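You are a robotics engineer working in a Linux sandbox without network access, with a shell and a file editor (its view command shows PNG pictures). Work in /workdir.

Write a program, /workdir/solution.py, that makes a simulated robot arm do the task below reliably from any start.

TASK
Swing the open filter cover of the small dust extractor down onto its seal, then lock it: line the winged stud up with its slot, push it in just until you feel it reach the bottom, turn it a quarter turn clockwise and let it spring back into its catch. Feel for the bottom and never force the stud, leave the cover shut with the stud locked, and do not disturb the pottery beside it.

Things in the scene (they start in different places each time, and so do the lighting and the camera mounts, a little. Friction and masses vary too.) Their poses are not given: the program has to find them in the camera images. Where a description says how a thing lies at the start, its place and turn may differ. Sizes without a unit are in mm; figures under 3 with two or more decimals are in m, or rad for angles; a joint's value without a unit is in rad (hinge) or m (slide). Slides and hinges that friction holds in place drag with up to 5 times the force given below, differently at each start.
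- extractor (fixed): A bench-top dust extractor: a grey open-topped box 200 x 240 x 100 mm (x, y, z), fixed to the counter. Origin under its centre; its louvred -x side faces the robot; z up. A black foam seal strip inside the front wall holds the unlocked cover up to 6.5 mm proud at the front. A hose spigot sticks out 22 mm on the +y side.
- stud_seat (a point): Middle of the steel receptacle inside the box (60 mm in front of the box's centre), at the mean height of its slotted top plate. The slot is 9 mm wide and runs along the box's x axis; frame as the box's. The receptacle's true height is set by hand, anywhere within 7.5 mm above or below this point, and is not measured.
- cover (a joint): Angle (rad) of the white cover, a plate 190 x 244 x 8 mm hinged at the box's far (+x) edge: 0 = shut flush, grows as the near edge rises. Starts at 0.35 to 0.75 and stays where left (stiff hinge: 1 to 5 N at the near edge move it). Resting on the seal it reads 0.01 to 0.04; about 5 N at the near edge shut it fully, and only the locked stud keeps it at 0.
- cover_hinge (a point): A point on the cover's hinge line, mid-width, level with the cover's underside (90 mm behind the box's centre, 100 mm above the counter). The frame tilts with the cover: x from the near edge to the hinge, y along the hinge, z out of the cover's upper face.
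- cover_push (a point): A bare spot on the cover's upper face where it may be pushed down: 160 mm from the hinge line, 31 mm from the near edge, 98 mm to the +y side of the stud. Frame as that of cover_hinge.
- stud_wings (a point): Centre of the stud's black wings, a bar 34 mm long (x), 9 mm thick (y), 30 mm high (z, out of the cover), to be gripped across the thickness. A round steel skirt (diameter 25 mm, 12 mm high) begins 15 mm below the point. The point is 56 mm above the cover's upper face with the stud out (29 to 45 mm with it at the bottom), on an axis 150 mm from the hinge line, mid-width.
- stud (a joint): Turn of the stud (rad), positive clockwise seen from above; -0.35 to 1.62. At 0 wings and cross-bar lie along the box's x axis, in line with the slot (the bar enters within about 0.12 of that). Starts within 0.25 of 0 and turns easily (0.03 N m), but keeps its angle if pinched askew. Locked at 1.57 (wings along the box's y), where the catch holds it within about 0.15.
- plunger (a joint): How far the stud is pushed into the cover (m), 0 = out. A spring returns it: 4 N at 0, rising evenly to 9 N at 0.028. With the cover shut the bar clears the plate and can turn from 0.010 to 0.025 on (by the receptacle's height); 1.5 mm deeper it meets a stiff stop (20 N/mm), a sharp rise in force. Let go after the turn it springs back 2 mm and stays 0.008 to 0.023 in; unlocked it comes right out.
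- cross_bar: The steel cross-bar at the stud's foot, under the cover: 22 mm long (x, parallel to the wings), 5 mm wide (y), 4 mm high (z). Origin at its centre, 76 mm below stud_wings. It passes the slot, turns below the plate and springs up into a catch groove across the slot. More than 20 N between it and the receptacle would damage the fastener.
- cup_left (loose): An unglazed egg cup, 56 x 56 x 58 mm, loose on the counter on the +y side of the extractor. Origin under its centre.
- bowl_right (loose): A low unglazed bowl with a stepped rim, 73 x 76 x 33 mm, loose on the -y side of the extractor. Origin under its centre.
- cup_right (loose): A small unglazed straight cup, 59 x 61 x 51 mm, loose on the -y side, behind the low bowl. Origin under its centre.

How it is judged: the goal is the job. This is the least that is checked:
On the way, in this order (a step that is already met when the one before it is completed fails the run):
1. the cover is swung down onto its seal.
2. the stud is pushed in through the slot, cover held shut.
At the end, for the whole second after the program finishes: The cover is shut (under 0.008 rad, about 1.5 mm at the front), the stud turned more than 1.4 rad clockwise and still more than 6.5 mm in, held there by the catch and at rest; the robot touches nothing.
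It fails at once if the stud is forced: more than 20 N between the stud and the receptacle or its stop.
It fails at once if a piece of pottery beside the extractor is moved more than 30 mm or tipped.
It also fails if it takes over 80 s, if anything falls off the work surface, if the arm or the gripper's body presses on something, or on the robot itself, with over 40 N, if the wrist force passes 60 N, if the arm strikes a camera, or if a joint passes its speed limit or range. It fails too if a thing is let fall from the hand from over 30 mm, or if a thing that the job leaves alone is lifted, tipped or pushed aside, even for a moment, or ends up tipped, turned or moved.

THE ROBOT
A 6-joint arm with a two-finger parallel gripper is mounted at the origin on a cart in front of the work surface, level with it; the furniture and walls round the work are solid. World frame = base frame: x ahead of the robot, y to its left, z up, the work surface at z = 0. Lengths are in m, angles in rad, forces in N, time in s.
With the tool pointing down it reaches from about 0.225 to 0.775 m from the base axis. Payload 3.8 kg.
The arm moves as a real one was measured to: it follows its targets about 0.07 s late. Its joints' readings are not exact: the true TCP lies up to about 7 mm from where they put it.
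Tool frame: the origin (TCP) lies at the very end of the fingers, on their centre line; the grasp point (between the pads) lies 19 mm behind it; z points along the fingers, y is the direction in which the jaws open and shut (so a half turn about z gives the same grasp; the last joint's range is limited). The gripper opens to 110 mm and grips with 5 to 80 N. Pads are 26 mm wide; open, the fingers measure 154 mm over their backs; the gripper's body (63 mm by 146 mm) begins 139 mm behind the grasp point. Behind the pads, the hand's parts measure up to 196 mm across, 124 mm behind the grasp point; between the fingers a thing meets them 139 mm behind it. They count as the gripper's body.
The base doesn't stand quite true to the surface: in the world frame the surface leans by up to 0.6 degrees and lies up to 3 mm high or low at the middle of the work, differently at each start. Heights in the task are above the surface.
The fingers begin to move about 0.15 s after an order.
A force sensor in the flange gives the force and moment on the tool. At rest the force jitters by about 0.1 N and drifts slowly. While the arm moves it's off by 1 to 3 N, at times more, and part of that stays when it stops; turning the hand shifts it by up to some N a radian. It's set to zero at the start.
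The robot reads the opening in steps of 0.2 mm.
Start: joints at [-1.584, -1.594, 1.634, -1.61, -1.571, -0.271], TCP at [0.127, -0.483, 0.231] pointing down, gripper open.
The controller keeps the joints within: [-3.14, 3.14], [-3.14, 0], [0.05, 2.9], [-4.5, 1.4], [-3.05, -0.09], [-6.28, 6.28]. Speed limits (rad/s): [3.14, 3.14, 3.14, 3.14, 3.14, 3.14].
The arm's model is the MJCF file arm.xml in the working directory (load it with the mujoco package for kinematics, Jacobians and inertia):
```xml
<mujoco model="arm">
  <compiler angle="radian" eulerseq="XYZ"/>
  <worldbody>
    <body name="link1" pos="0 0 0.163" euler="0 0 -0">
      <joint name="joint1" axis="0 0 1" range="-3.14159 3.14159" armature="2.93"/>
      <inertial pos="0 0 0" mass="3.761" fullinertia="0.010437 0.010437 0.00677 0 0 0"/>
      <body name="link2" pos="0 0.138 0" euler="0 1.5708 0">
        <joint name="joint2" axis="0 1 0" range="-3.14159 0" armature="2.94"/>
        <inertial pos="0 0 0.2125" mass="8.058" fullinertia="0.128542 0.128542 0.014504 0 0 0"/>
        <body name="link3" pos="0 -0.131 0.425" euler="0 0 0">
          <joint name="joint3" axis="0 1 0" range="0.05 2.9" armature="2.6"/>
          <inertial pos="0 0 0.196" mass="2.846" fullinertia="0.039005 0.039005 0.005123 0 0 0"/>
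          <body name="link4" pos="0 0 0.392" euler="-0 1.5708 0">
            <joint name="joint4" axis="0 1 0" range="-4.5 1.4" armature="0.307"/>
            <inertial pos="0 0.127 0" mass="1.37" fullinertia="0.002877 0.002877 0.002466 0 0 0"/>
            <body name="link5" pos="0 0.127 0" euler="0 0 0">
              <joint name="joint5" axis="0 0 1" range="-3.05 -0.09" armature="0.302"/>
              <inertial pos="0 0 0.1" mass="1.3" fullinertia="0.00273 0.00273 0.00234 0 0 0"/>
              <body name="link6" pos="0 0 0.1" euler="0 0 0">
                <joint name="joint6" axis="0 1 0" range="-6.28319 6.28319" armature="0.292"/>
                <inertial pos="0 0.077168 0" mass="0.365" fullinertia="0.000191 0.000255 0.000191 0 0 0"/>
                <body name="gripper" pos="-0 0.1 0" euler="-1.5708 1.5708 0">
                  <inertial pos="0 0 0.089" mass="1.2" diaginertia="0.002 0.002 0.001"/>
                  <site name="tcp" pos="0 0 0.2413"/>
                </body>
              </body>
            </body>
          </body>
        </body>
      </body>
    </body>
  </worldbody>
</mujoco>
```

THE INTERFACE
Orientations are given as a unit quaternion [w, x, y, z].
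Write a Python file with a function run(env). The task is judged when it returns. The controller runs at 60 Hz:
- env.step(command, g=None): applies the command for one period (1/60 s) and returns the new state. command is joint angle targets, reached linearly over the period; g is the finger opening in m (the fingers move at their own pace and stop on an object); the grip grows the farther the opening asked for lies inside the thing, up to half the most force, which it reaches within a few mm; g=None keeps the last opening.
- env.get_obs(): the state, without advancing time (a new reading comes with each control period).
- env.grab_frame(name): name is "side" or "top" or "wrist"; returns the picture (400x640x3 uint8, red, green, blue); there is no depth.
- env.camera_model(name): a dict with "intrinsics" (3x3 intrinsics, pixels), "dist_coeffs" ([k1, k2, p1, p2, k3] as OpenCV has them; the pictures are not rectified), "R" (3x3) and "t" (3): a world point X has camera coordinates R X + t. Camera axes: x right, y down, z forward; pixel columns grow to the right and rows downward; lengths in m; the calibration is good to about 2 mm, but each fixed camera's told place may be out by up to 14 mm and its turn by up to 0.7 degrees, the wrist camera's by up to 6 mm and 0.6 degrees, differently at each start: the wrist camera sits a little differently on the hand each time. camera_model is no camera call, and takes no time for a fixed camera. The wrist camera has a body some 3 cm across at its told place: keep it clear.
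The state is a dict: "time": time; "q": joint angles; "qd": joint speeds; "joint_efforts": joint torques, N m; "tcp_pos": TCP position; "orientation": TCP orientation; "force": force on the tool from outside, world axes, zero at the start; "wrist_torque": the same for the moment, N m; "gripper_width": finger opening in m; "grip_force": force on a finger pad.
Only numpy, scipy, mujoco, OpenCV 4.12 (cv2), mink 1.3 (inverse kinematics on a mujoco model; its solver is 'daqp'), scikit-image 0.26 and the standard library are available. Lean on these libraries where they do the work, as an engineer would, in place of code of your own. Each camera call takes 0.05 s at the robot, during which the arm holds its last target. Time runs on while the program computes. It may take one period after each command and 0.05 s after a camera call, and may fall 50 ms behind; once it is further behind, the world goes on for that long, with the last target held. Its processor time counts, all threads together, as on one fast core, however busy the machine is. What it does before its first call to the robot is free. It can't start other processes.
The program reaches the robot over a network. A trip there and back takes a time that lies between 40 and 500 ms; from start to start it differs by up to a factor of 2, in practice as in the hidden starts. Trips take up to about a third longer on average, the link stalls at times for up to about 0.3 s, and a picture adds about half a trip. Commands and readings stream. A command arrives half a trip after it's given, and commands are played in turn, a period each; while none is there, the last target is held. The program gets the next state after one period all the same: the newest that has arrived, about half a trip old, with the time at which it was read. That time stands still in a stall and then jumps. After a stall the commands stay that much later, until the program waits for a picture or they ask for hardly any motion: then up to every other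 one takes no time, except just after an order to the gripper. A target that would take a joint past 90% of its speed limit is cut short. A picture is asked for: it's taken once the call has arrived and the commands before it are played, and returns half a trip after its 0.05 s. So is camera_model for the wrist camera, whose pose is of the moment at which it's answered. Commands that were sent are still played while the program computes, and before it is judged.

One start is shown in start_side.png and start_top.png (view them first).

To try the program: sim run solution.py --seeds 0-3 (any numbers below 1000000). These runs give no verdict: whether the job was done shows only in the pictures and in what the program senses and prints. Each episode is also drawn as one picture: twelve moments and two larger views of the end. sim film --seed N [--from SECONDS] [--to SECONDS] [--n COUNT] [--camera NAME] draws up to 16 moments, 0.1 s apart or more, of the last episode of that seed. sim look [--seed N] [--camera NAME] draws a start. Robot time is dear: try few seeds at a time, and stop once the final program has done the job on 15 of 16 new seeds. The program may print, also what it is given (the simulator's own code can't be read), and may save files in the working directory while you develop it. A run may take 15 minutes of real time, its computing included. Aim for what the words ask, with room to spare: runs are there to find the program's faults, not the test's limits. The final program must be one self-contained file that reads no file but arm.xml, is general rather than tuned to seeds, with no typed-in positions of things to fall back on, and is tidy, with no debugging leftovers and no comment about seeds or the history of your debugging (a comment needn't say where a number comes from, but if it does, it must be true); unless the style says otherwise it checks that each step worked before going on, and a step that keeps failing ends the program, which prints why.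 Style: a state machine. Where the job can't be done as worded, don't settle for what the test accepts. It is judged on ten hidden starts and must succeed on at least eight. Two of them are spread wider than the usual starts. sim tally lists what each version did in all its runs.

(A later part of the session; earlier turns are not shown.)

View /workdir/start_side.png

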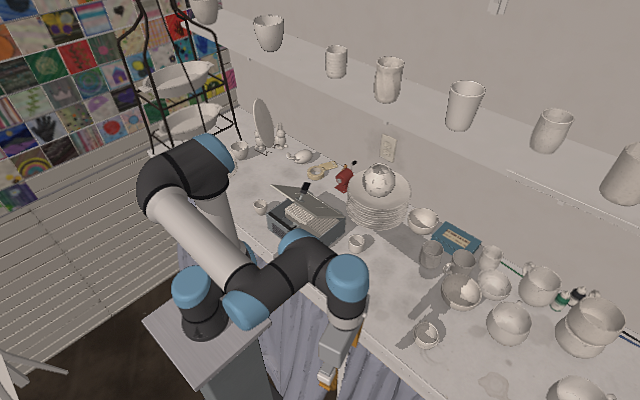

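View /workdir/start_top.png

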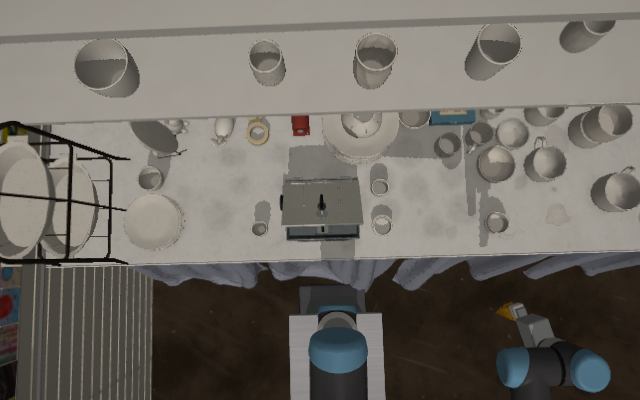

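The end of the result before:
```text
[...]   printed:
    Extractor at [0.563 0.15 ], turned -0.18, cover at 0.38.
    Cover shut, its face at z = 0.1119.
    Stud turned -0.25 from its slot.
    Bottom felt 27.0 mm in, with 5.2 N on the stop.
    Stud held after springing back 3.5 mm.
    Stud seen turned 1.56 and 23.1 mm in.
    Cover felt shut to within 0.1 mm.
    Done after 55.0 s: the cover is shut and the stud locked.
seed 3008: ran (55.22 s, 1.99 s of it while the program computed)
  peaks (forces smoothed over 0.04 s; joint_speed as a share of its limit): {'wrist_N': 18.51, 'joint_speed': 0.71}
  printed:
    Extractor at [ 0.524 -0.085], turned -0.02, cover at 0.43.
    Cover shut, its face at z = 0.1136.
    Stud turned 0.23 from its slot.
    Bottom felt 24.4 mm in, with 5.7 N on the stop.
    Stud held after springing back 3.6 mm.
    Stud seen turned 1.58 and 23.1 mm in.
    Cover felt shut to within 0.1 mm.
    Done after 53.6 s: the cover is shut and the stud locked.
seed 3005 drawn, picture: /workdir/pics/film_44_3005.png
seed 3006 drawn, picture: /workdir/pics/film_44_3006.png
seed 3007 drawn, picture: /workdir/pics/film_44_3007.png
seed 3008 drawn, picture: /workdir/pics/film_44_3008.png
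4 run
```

```bash
cd /workdir; sim run solution.py --seeds 3009-3012;  sim run solution.py --seeds 3013-3016; sim tally; python - <<'E'
import cv2,glob,numpy as np
I=[cv2.imread(sorted(glob.glob(f'pics/film_*_{s}.png'))[-1])[675:,600:][110:330,150:450] for s in range(3001,3017)]
cv2.imwrite('z.png',cv2.resize(np.vstack([np.hstack(I[i:i+4]) for i in range(0,16,4)]),None,fx=1.6,fy=1.6,interpolation=cv2.INTER_CUBIC))
E
```

View /workdir/z.png

```bash
cd /workdir; sed -n '275,720p' solution.py
```

```text
seed 3009: ran (54.45 s, 1.9 s of it while the program computed)
  peaks (forces smoothed over 0.04 s; joint_speed as a share of its limit): {'wrist_N': 17.86, 'joint_speed': 0.72}
  printed:
    Extractor at [0.585 0.051], turned -0.26, cover at 0.46.
    Cover shut, its face at z = 0.1128.
    Stud turned 0.18 from its slot.
    Bottom felt 24.6 mm in, with 5.3 N on the stop.
    Stud held after springing back 3.6 mm.
    Stud seen turned 1.57 and 19.4 mm in.
    Cover felt shut to within 0.2 mm.
    Done after 53.0 s: the cover is shut and the stud locked.
seed 3010: ran (54.45 s, 1.89 s of it while the program computed)
  peaks (forces smoothed over 0.04 s; joint_speed as a share of its limit): {'wrist_N': 16.64, 'joint_speed': 0.74}
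  printed:
    Extractor at [0.509 0.047], turned -0.24, cover at 0.54.
    Cover shut, its face at z = 0.1117.
    Stud turned -0.11 from its slot.
    Bottom felt 25.0 mm in, with 5.2 N on the stop.
    Stud held after springing back 3.5 mm.
    Stud seen turned 1.57 and 21.3 mm in.
    Cover felt shut to within 0.1 mm.
    Done after 53.0 s: the cover is shut and the stud locked.
seed 3011: ran (56.32 s, 1.88 s of it while the program computed)
  peaks (forces smoothed over 0.04 s; joint_speed as a share of its limit): {'wrist_N': 21.58, 'joint_speed': 0.7}
  printed:
    Extractor at [0.562 0.017], turned 0.01, cover at 0.54.
    Cover shut, its face at z = 0.1145.
    Stud turned -0.23 from its slot.
    Bottom felt 25.9 mm in, with 5.8 N on the stop.
    Stud held after springing back 3.5 mm.
    Stud seen turned 1.57 and 22.0 mm in.
    Cover felt shut to within 0.1 mm.
    Done after 54.9 s: the cover is shut and the stud locked.
seed 3012: ran (52.47 s, 1.93 s of it while the program computed)
  peaks (forces smoothed over 0.04 s; joint_speed as a share of its limit): {'wrist_N': 19.28, 'joint_speed': 0.75}
  printed:
    Extractor at [ 0.5   -0.112], turned -0.25, cover at 0.65.
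    Cover shut, its face at z = 0.1143.
    Stud turned 0.08 from its slot.
    Bottom felt 21.8 mm in, with 5.3 N on the stop.
    Stud held after springing back 3.5 mm.
    Stud seen turned 1.56 and 17.7 mm in.
    Cover felt shut to within 0.1 mm.
    Done after 51.1 s: the cover is shut and the stud locked.
seed 3009 drawn, picture: /workdir/pics/film_48_3009.png
seed 3010 drawn, picture: /workdir/pics/film_48_3010.png
seed 3011 drawn, picture: /workdir/pics/film_48_3011.png
seed 3012 drawn, picture: /workdir/pics/film_48_3012.png
4 run
seed 3013: ran (52.88 s, 1.96 s of it while the program computed)
  peaks (forces smoothed over 0.04 s; joint_speed as a share of its limit): {'wrist_N': 20.05, 'joint_speed': 0.74}
  printed:
    Extractor at [0.506 0.079], turned -0.26, cover at 0.63.
    Cover shut, its face at z = 0.1139.
    Stud turned -0.11 from its slot.
    Bottom felt 21.9 mm in, with 5.9 N on the stop.
    Stud held after springing back 3.7 mm.
    Stud seen turned 1.56 and 17.7 mm in.
    Cover felt shut to within 0.1 mm.
    Done after 51.4 s: the cover is shut and the stud locked.
seed 3014: ran (48.65 s, 1.97 s of it while the program computed)
  peaks (forces smoothed over 0.04 s; joint_speed as a share of its limit): {'wrist_N': 19.16, 'joint_speed': 0.72}
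  printed:
    Extractor at [ 0.511 -0.223], turned -0.21, cover at 0.43.
    Cover shut, its face at z = 0.1119.
    Stud turned 0.15 from its slot.
    Bottom felt 13.2 mm in, with 5.4 N on the stop.
    Stud held after springing back 3.6 mm.
    Stud seen turned 1.57 and 11.8 mm in.
    Cover felt shut to within 0.1 mm.
    Done after 47.2 s: the cover is shut and the stud locked.
seed 3015: ran (55.03 s, 2.01 s of it while the program computed)
  peaks (forces smoothed over 0.04 s; joint_speed as a share of its limit): {'wrist_N': 20.28, 'joint_speed': 0.72}
  printed:
    Extractor at [0.488 0.005], turned 0.02, cover at 0.58.
    Cover shut, its face at z = 0.1119.
    Stud turned 0.17 from its slot.
    Bottom felt 26.1 mm in, with 5.2 N on the stop.
    Stud held after springing back 3.6 mm.
    Stud seen turned 1.59 and 23.6 mm in.
    Cover felt shut to within 0.1 mm.
    Done after 53.6 s: the cover is shut and the stud locked.
seed 3016: ran (47.75 s, 2.01 s of it while the program computed)
  peaks (forces smoothed over 0.04 s; joint_speed as a share of its limit): {'wrist_N': 19.34, 'joint_speed': 0.72}
  printed:
    Extractor at [0.456 0.155], turned 0.04, cover at 0.44.
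    Cover shut, its face at z = 0.1147.
    Stud turned -0.23 from its slot.
    Bottom felt 13.7 mm in, with 4.9 N on the stop.
    Stud held after springing back 3.6 mm.
    Stud seen turned 1.56 and 10.1 mm in.
    Cover felt shut to within 0.0 mm.
    Done after 46.4 s: the cover is shut and the stud locked.
seed 3013 drawn, picture: /workdir/pics/film_52_3013.png
seed 3014 drawn, picture: /workdir/pics/film_52_3014.png
seed 3015 drawn, picture: /workdir/pics/film_52_3015.png
seed 3016 drawn, picture: /workdir/pics/film_52_3016.png
4 run
versions 1-2: 4 runs
version 3, dev.py: 2 runs, on seeds 1-2; peak wrist force 26 N, highest fall 0 mm, largest shift of a thing to be left alone 0 mm
version 4, dev.py: 1 runs, on seeds 2; peak wrist force 23 N, highest fall 0 mm, largest shift of a thing to be left alone 0 mm
version 5, dev.py: 2 runs, on seeds 3-4; peak wrist force 24 N, highest fall 0 mm, largest shift of a thing to be left alone 0 mm
version 6, dev.py: 4 runs, on seeds 5-8; peak wrist force 26 N, highest fall 0 mm, largest shift of a thing to be left alone 0 mm
version 7, dev.py: 2 runs, on seeds 6,119; peak wrist force 17 N, highest fall 0 mm, largest shift of a thing to be left alone 0 mm
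version 8, fault1.py: 1 runs, on seeds 4; peak wrist force 22 N, highest fall 0 mm, largest shift of a thing to be left alone 0 mm
version 9, fault2.py: 1 runs, on seeds 4; peak wrist force 22 N, highest fall 0 mm, largest shift of a thing to be left alone 0 mm
version 10, solution.py: 8 runs, on seeds 1001-1008; peak wrist force 25 N, highest fall 0 mm, largest shift of a thing to be left alone 0 mm
version 11, dev.py: 1 runs, on seeds 1007; peak wrist force 25 N, highest fall 0 mm, largest shift of a thing to be left alone 0 mm
version 12, solution.py: 9 runs, on seeds 1007,2001-2008; peak wrist force 26 N, highest fall 0 mm, largest shift of a thing to be left alone 0 mm
version 13, dev.py: 1 runs, on seeds 2001; peak wrist force 23 N, highest fall 0 mm, largest shift of a thing to be left alone 0 mm
version 14, solution.py as it stands: 16 runs, on seeds 3001-3016; peak wrist force 24 N, highest fall 0 mm, largest shift of a thing to be left alone 0 mm
```

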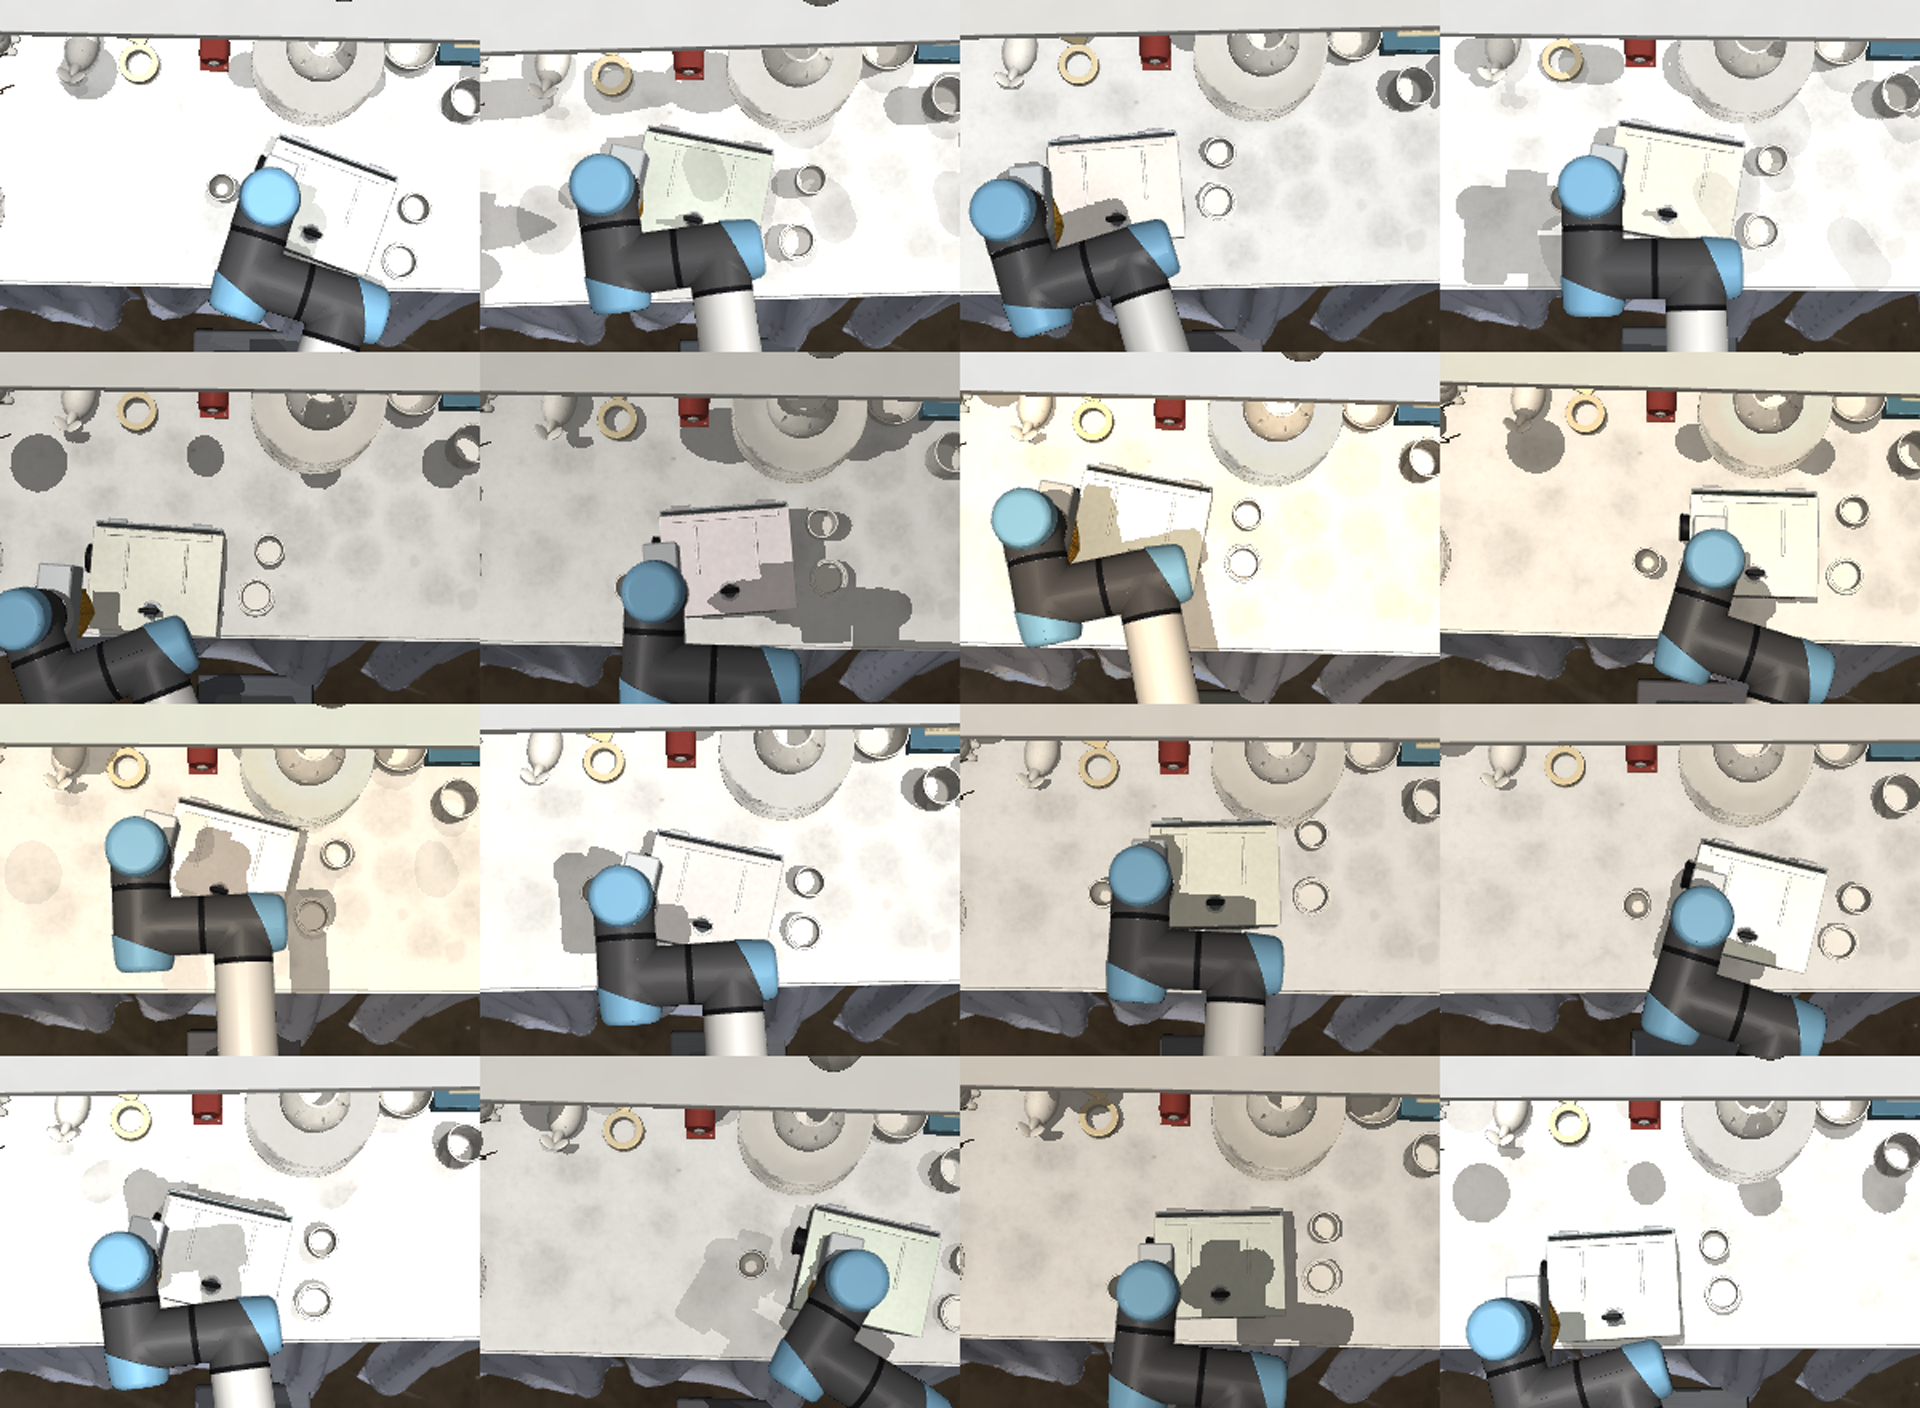

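```text
    return x, np.array([hit[parts == k].sum() / max((parts == k).sum(), 8) for k in range(len(PARTS))])


def best_fit(views, guesses, spread, reaches, least_support):
    """The best-supported fit from several guesses; fails if a part in {part: share} has less support."""
    if not guesses:
        raise StepFailed("nothing in the picture looks like the stud")
    x, support = max((fit(views, guess, spread, reaches) for guess in guesses),
                     key=lambda result: result[1] @ SUPPORT_WEIGHTS)
    if any(support[part] < share for part, share in least_support.items()):
        raise StepFailed(f"the model does not match the pictures (support {np.round(support, 2)})")
    return x


# ---------------------------------------------------------------- motion

DT = 1 / 60
SERVO_STIFFNESS = np.array([6000, 6000, 6000, 1200, 1200, 1200])  # N m/rad
BUMP_FORCE = 30.0  # N, a change that stops any move
LEAD_TIME = 0.35  # s of creeping that may be ordered ahead of the newest reading
SIDE_DEADBAND, SIDE_ADMITTANCE = 1.0, 1.5e-4  # N, m/s per N


class StepFailed(Exception):
    """A step did not have its effect."""


class Arm:
    """Streams tool poses to the robot and keeps its newest state.

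    A pose is a position, a yaw and a tilt by which the downward-pointing hand leans toward the robot.
    """

    def __init__(self, env):
        self.env = env
        self.kinematics = mink.Configuration(mujoco.MjModel.from_xml_path("arm.xml"))
        self.task = mink.FrameTask("tcp", "site", position_cost=1.0, orientation_cost=1.0)
        self.state = env.get_obs()
        self.q = np.array(self.state["q"])
        self.pos = np.array(self.state["tcp_pos"])
        tool_x = Rotation.from_quat(np.roll(self.state["orientation"], -1)).apply([1, 0, 0])
        self.yaw, self.tilt = np.arctan2(tool_x[1], tool_x[0]), 0.0
        self.opening = self.state["gripper_width"]
        self.zero = np.zeros(3)

    @property
    def force(self):
        return self.state["force"] - self.zero

    @property
    def height(self):
        return self.state["tcp_pos"][2]

    @property
    def give(self):
        """How far the servos let the fingertips rise per newton of force along x, y and z."""
        model, jacobian = self.kinematics.model, np.zeros((3, len(self.q)))
        mujoco.mj_jacSite(model, self.kinematics.data, jacobian, None, model.site("tcp").id)
        return jacobian @ (jacobian[2] / SERVO_STIFFNESS)

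    def send(self):
        self.state = self.env.step(self.q, self.opening)

    def step(self, pos, yaw, tilt=0.0):
        rotation = mink.SO3.from_matrix(rot_y(-tilt) @ rot_z(yaw) @ np.diag([1.0, -1.0, -1.0]))
        self.task.set_target(mink.SE3.from_rotation_and_translation(rotation, pos))
        self.kinematics.update(self.q)
        for _ in range(3):
            self.kinematics.integrate_inplace(mink.solve_ik(self.kinematics, [self.task], 1.0, "daqp", 1e-8), 1.0)
        self.q, self.pos, self.yaw, self.tilt = self.kinematics.q.copy(), pos, yaw, tilt
        self.send()

    def wait(self, seconds, until=lambda: False):
        """Stands still for so long by the robot's clock, or until the condition is met."""
        end = self.state["time"] + seconds
        while self.state["time"] < end and not until():
            self.send()

    def settle(self):
        """Waits until the unloaded arm has played all its commands."""
        self.wait(2.0, lambda: np.abs(self.state["q"] - self.q).max() < 0.002
                  and np.abs(self.state["qd"]).max() < 0.006)

    def mean_force(self):
        forces = []
        for _ in range(8):
            self.send()
            forces.append(self.force)
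        return np.mean(forces, axis=0)

    def tare(self):
        self.settle()
        self.zero = self.zero + self.mean_force()

    def follow(self, path, seconds, torque_limit=np.inf):
        """Runs along path(s) -> pose, s from 0 to 1, with least jerk; stops on a bump or a jam.

        A jam is a sudden change of torque, since the reading also drifts slowly as the hand turns.
        """
        start_force, torques = self.force, deque(maxlen=round(0.3 / DT))
        for u in np.linspace(0, 1, int(seconds / DT) + 2)[1:]:
            self.step(*path(u ** 3 * (10 - 15 * u + 6 * u * u)))
            torques.append(self.state["wrist_torque"][2])
            if np.linalg.norm(self.force - start_force) > BUMP_FORCE:
                raise StepFailed("the hand ran into something")
            if abs(torques[-1] - torques[0]) > torque_limit:
                raise StepFailed("the stud jams")

    def move(self, pos, yaw=None, tilt=0.0, speed=0.2, turn_speed=1.05, torque_limit=np.inf):
        start, start_yaw, start_tilt = self.pos, self.yaw, self.tilt
        shift, turn = np.asarray(pos) - start, 0.0 if yaw is None else yaw - start_yaw
        seconds = max(0.5, np.linalg.norm(shift) / speed, abs(turn) / turn_speed)
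        self.follow(lambda s: (start + s * shift, start_yaw + s * turn, start_tilt + s * (tilt - start_tilt)),
                    seconds, torque_limit)

    def move_to_height(self, z, speed=0.15):
        self.move([*self.pos[:2], z], tilt=self.tilt, speed=speed)

    def creep(self, speed, end_height, felt, side_force=None):
        """Creeps up (speed > 0) or down until felt(height, upward force); False if it gets to the end first.

        The target stays close to the newest reading, so a slow or stalled link slows the hand down
        instead of driving it on blind. Given a side_force, the hand drifts sideways until it feels that.
        """
        way = np.sign(speed)
        deadline = self.state["time"] + 2 * abs((end_height - self.height) / speed) + 2
        while way * (end_height - self.height) > 0 and self.state["time"] < deadline:
            force, pos = self.force, self.pos.copy()
            if felt(self.height, force[2]):
                return True
            target_played = self.height - self.give @ force
            if way * (pos[2] - target_played) < abs(speed) * LEAD_TIME:
                pos[2] += speed * DT
                if side_force is not None:
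                    excess = (force - side_force)[:2]
                    pos[:2] += SIDE_ADMITTANCE * DT * (excess - np.clip(excess, -SIDE_DEADBAND, SIDE_DEADBAND))
            self.step(pos, self.yaw, self.tilt)
        return False

    def ease_jaws(self, opening):
        for self.opening in np.linspace(self.opening, opening, 24):
            self.send()

    def look(self):
        self.settle()
        return View(self.env.grab_frame("wrist"), self.env.camera_model("wrist"), on_wrist=True)


class StopFeeler:
    """Feels a stiff stop on the way down: the force rises sharply over what it was just before."""

    def __init__(self, start_height, rise, first_level, least, most):
        self.start_height, self.rise, self.least, self.most = start_height, rise, least, most
        self.level = first_level
        self.heights, self.forces = [], []

    def __call__(self, height, force):
        self.heights.append(height)
        self.forces.append(force)
        heights, forces = np.array(self.heights), np.array(self.forces)
        just_before = (heights > height + 0.0005) & (heights < min(height + 0.0013, self.start_height - 0.0005))
        if just_before.sum() >= 3:
            self.level = np.median(forces[just_before])
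        return forces[-3:].mean() > np.clip(self.level + self.rise, self.least, self.most)


# ---------------------------------------------------------------- the job

SURVEY_HEIGHT = 0.34  # of the fingertips, clear of the stud on the wide-open cover
HAND_MAX_X = 0.55  # keeps the hand and wrist clear of the shelf over the back of the counter
WIDE_OPEN, AROUND_WINGS = 0.11, 0.032
HOVER = WINGS_ABOVE_COVER + 0.04  # fingertips over the shut cover's face when they must clear the stud
GRIP_HEIGHT = WINGS_ABOVE_COVER - 0.006  # ... and when they hold the wings
STUD_SPEED, COVER_SPEED = 0.002, 0.004  # m/s while feeling
STUD_FORCE_LIMIT = 14.0  # N on the hand, the spring's share included
LIGHT_TOUCH = 1.5  # N left on the stop during the turn
HOLD_SHUT_FORCE = 9.0  # N on the wings, away from the hinge: helps the spring hold the cover down on its seal
CONTACT_GIVE = 7.5e-5  # m/N, of the fingers against the stud's stop or the shut cover
JAM_TORQUE = 0.45  # N m, more than a reversal of the stud's friction
QUARTER_TURN = np.pi / 2
MAX_TRIES = 3
LAST_START = 71.0  # s, after which no further step is begun


class Job:
    """The state machine: each state does one step, checks it and returns the next state."""

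    def __init__(self, env):
        self.env, self.arm = env, Arm(env)
        self.x = None  # the newest fit
        self.face = None  # height of the shut cover's upper face, by touch
        self.stud_out = None  # fingertip height at which the gripped stud is fully out
        self.feeler = None
        self.holding = False
        self.failures = Counter()
        # Where to go on when a state fails; any other state is simply tried again.
        self.fallback = {self.grip: self.sight_stud, self.line_up: self.sight_stud, self.push: self.sight_stud,
                         self.turn: self.sight_stud, self.ease_into_catch: self.sight_stud,
                         self.shut_cover: self.survey}

    def run(self):
        state = self.find
        while state:
            if self.arm.state["time"] > LAST_START:
                print(f"Giving up: out of time before {state.__name__}.")
                return
            try:
                state = state()
            except StepFailed as failure:
                print(f"{state.__name__} failed: {failure}")
                self.failures[state] += 1
                try:
                    self.back_off()
                except StepFailed as stuck:
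                    print(f"Giving up: cannot back off: {stuck}.")
                    return
                if self.failures[state] >= MAX_TRIES:
                    print(f"Giving up: {state.__name__} failed {MAX_TRIES} times.")
                    return
                state = self.fallback.get(state, state)
        print(f"Done after {self.arm.state['time']:.1f} s: the cover is shut and the stud locked.")

    def find(self):
        """Finds the extractor roughly, in the top camera's picture."""
        view = View(self.env.grab_frame("top"), self.env.camera_model("top"), on_wrist=False)
        stud_height = (rot_y(0.55) @ DARK_SPOT + HINGE)[2]
        spots = []
        for spot in view.dark_spots(stud_height):
            ahead, left, _ = view.point_at_height(spot, stud_height)
            if ahead > 0.25 and np.hypot(ahead, left) < 0.8:  # within the arm's reach
                spots.append(spot)
        spread = spreads(place=0.02, height=0.005, yaw=0.1, lean=0.005, cover=0.1, stud=0.1)
        self.x = best_fit([view], search([view], spots)[:8], spread, (4, 3, 2), {COVER_PART: 0.6})
        return self.survey

    def survey(self):
        """Measures the box's pose and the cover's angle with the wrist camera."""
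        arm, tries = self.arm, self.failures[self.survey]
        stud = cover_to_world(self.x, DARK_SPOT)
        over_stud = [min(stud[0], HAND_MAX_X) - 0.025 * tries, stud[1], SURVEY_HEIGHT]
        arm.move_to_height(SURVEY_HEIGHT)
        arm.opening = WIDE_OPEN
        views = []
        for yaw in (0.7, 0.0, -0.7) if tries else (0.7, -0.7):
            arm.move(over_stud, yaw, speed=0.25)
            views.append(arm.look())
        guesses = [recentred(views, self.x)] + search(views, views[0].dark_spots_near(stud, 0.06))[:3]
        spread = spreads(place=0.02, height=0.005, yaw=0.1, lean=0.004, cover=0.1, stud=0.15,
                         cam_shift=0.003, cam_turn=0.006)
        self.x = best_fit(views, guesses, spread, (14, 10, 8, 5, 3, 2), {WINGS_PART: 0.6, COVER_PART: 0.6})
        print(f"Extractor at {np.round(self.x[POS][:2], 3)}, turned {self.x[YAW]:.2f}, cover at {self.x[COVER]:.2f}.")
        return self.shut_cover

    def shut_cover(self):
        """Swings the cover down with the shut fingers and presses it home on its seal."""
        arm = self.arm
        start, end = self.x[COVER] + 0.12, 0.09

        def pose(angle):
            # On the slope it is the fingertips' near edge that touches, not their middle.
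            tip = cover_to_world(changed(self.x, {COVER: angle}), PUSH_SPOT - [0.007, 0, 0]) + [0.012, 0, 0]
            return tip, 0.0, np.clip(4 * (tip[0] - HAND_MAX_X), 0, 0.3)

        tip, yaw, tilt = pose(start)
        arm.opening = 0.0
        arm.move([*tip[:2], SURVEY_HEIGHT - 0.02], yaw, tilt)
        arm.move_to_height(tip[2])
        arm.tare()
        arm.follow(lambda s: pose(start + s * (end - start)), max(1.0, 3.2 * (start - end)))
        self.face, _ = self.press_home(pose(0.0)[0][2] - 0.015)
        self.x = changed(self.x, {COVER: 0.01})
        print(f"Cover shut, its face at z = {self.face:.4f}.")
        return self.sight_stud

    def sight_stud(self):
        """Measures the stud's place and turn. Views from opposite sides cancel the camera's mounting error."""
        arm = self.arm
        over_stud = [*cover_to_world(self.x, WINGS)[:2], self.face + HOVER + 0.015 * self.failures[self.sight_stud]]
        arm.opening = WIDE_OPEN
        views = []
        for turn in (1.3, -1.3, 0.0):
            arm.move(over_stud, self.x[YAW] + turn)
            views.append(arm.look())
        centred = recentred(views[:2], self.x)
        guesses = [self.x] + [changed(centred, {STUD: angle}) for angle in (-0.15, 0.15)]
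        spread = spreads(place=0.005, height=0.005, yaw=0.03, lean=0.008, cover=0.02, stud=0.15,
                         cam_shift=0.003, cam_turn=0.006)
        self.x = best_fit(views, guesses, spread, (10, 6, 4, 2, 2),
                          {WINGS_PART: 0.75, SKIRT_PART: 0.5, COVER_PART: 0.5})
        if self.x[COVER] > 0.08:
            print("The cover has come open again.")
            return self.survey
        print(f"Stud turned {self.x[STUD]:.2f} from its slot.")
        return self.grip

    def grip(self):
        """Takes the wings across their thickness, at the angle at which they stand."""
        arm = self.arm
        self.stud_out = self.face + GRIP_HEIGHT
        arm.opening = AROUND_WINGS
        arm.move([*stud_to_world(self.x, np.zeros(3))[:2], arm.pos[2]], self.x[YAW] - self.x[STUD])
        arm.move_to_height(self.stud_out - self.x[PLUNGER], speed=0.06)
        arm.tare()
        arm.ease_jaws(0.0)
        arm.wait(1.5, lambda: arm.state["grip_force"] > 30)
        arm.wait(0.1)
        if arm.state["grip_force"] < 15 or not 0.004 < arm.state["gripper_width"] < 0.012:
            raise StepFailed(f"the jaws stopped at {1000 * arm.state['gripper_width']:.1f} mm, not on the wings")
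        self.holding = True
        self.feeler = StopFeeler(arm.height, rise=2.5, first_level=9.0, least=6.0, most=STUD_FORCE_LIMIT)
        return self.push if self.x[PLUNGER] else self.line_up

    def line_up(self):
        """Turns the stud until its cross-bar is in line with the slot."""
        arm = self.arm
        arm.move(arm.pos, self.x[YAW], turn_speed=0.5, torque_limit=JAM_TORQUE)
        arm.settle()
        if arm.state["gripper_width"] > 0.012:
            raise StepFailed("the wings did not turn with the jaws")
        self.x = changed(self.x, {STUD: 0.0})
        return self.push

    def push(self):
        """Pushes the stud in until the bottom is felt, then eases off to a light touch on it."""
        arm = self.arm
        side_force = rot_z(self.x[YAW]) @ [HOLD_SHUT_FORCE, 0, 0]
        if not arm.creep(-STUD_SPEED, self.stud_out - 0.035, self.feeler, side_force):
            raise StepFailed("no bottom within the stud's travel")
        arm.wait(0.45)
        force = arm.mean_force()[2]
        on_stop, depth = force - self.feeler.level, self.stud_out - arm.height
        if on_stop < 2.0:
            if force > STUD_FORCE_LIMIT - 1:
                raise StepFailed("the stud drags too hard to feel its bottom")
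            return self.push  # the rise did not last: not the bottom yet
        if depth < 0.010:
            raise StepFailed(f"the stud stops after {1000 * depth:.1f} mm, on the slotted plate")
        arm.move_to_height(arm.pos[2] + max(0.0, on_stop - LIGHT_TOUCH) * (CONTACT_GIVE + arm.give[2]))
        print(f"Bottom felt {1000 * depth:.1f} mm in, with {on_stop:.1f} N on the stop.")
        return self.turn

    def turn(self):
        """Turns the stud a quarter turn clockwise."""
        arm = self.arm
        arm.move(arm.pos, self.x[YAW] - QUARTER_TURN, turn_speed=0.55, torque_limit=JAM_TORQUE)
        arm.wait(0.4)
        return self.ease_into_catch

    def ease_into_catch(self):
        """Lets the spring lift the stud until the catch takes its force off the hand, then lets go."""
        arm = self.arm
        bottom, spring = arm.height, min(self.feeler.level, arm.mean_force()[2] - LIGHT_TOUCH)
        if not arm.creep(STUD_SPEED, bottom + 0.007, lambda _, force: force < spring - 4.0):
            raise StepFailed("the catch does not hold the stud")
        arm.wait(0.3)
        self.x = changed(self.x, {STUD: QUARTER_TURN, PLUNGER: self.stud_out - arm.height})
        print(f"Stud held after springing back {1000 * (arm.height - bottom):.1f} mm.")
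        self.let_go()
        return self.check_lock

    def check_lock(self):
        """Looks whether the stud has stayed turned and in."""
        arm = self.arm
        arm.opening = WIDE_OPEN
        arm.move([*arm.pos[:2], self.face + HOVER], self.x[YAW] - QUARTER_TURN + 0.5 * self.failures[self.check_lock])
        guesses = [self.x, changed(self.x, {PLUNGER: 0.0}), changed(self.x, {STUD: 1.2})]
        self.x = best_fit([arm.look()], guesses, spreads(place=0.0003, cover=0.01, stud=0.15, plunger=0.005),
                          (8, 4, 2, 2), {WINGS_PART: 0.6})
        print(f"Stud seen turned {self.x[STUD]:.2f} and {1000 * self.x[PLUNGER]:.1f} mm in.")
        if self.x[STUD] > 1.45 and self.x[PLUNGER] > 0.005:
            return self.check_cover
        self.failures[self.grip] += 1
        if self.failures[self.grip] >= MAX_TRIES:
            raise StepFailed("the stud does not stay locked")
        if self.x[PLUNGER] <= 0.005:
            self.x = changed(self.x, {PLUNGER: 0.0})
        return self.grip

    def check_cover(self):
        """Feels whether the cover is fully shut; the same touch presses it home if its stiff hinge held it ajar."""
        arm = self.arm
        arm.opening = 0.0
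        arm.move([*cover_to_world(self.x, PUSH_SPOT)[:2], self.face + HOVER])
        arm.move_to_height(self.face + 0.005, speed=0.1)
        arm.tare()
        _, gap = self.press_home(self.face - 0.005)
        if gap > 0.0006:
            raise StepFailed(f"the cover stood {1000 * gap:.1f} mm ajar")
        print(f"Cover felt shut to within {1000 * max(gap, 0):.1f} mm.")
        return None

    def press_home(self, lowest):
        """Presses the cover down until it is hard on the box, and lifts off.

        Returns the height of its face there and, if the fingers began clear of it, how much higher they met it.
        """
        arm = self.arm
        feeler = StopFeeler(arm.height, rise=3.0, first_level=10.0, least=8.0, most=BUMP_FORCE)
        if not arm.creep(-COVER_SPEED, lowest, feeler):
            raise StepFailed("the cover was not felt to shut")
        heights, forces = np.array(feeler.heights), np.array(feeler.forces)
        face = heights[-1] + forces[-1] * CONTACT_GIVE
        untouched = uniform_filter1d(forces, 5) < np.median(forces[:len(forces) // 2 + 1]) + 0.6
        gap = np.min(heights[untouched], initial=heights[0]) - face
        if face > lowest + 0.027:
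            raise StepFailed("something stops the cover early")
        arm.move_to_height(face + 0.008)
        arm.move_to_height(face + HOVER)
        return face, gap

    def let_go(self):
        arm = self.arm
        arm.ease_jaws(AROUND_WINGS)
        arm.wait(1.5, lambda: arm.state["gripper_width"] > 0.02)
        self.holding = False
        arm.move_to_height(self.face + HOVER, speed=0.1)

    def back_off(self):
        """After a failure: brings a held stud back out in line with its slot, and gets clear."""
        arm = self.arm
        arm.wait(0.4)
        if self.holding:
            arm.move(arm.pos, self.x[YAW], turn_speed=0.8, torque_limit=JAM_TORQUE)
            arm.creep(2 * STUD_SPEED, self.stud_out, lambda _, force: force < 1.0)
            self.x = changed(self.x, {STUD: 0.0, PLUNGER: 0.0})
        if self.face is not None and arm.pos[2] < self.face + HOVER:
            self.let_go()


def run(env):
    Job(env).run()
```

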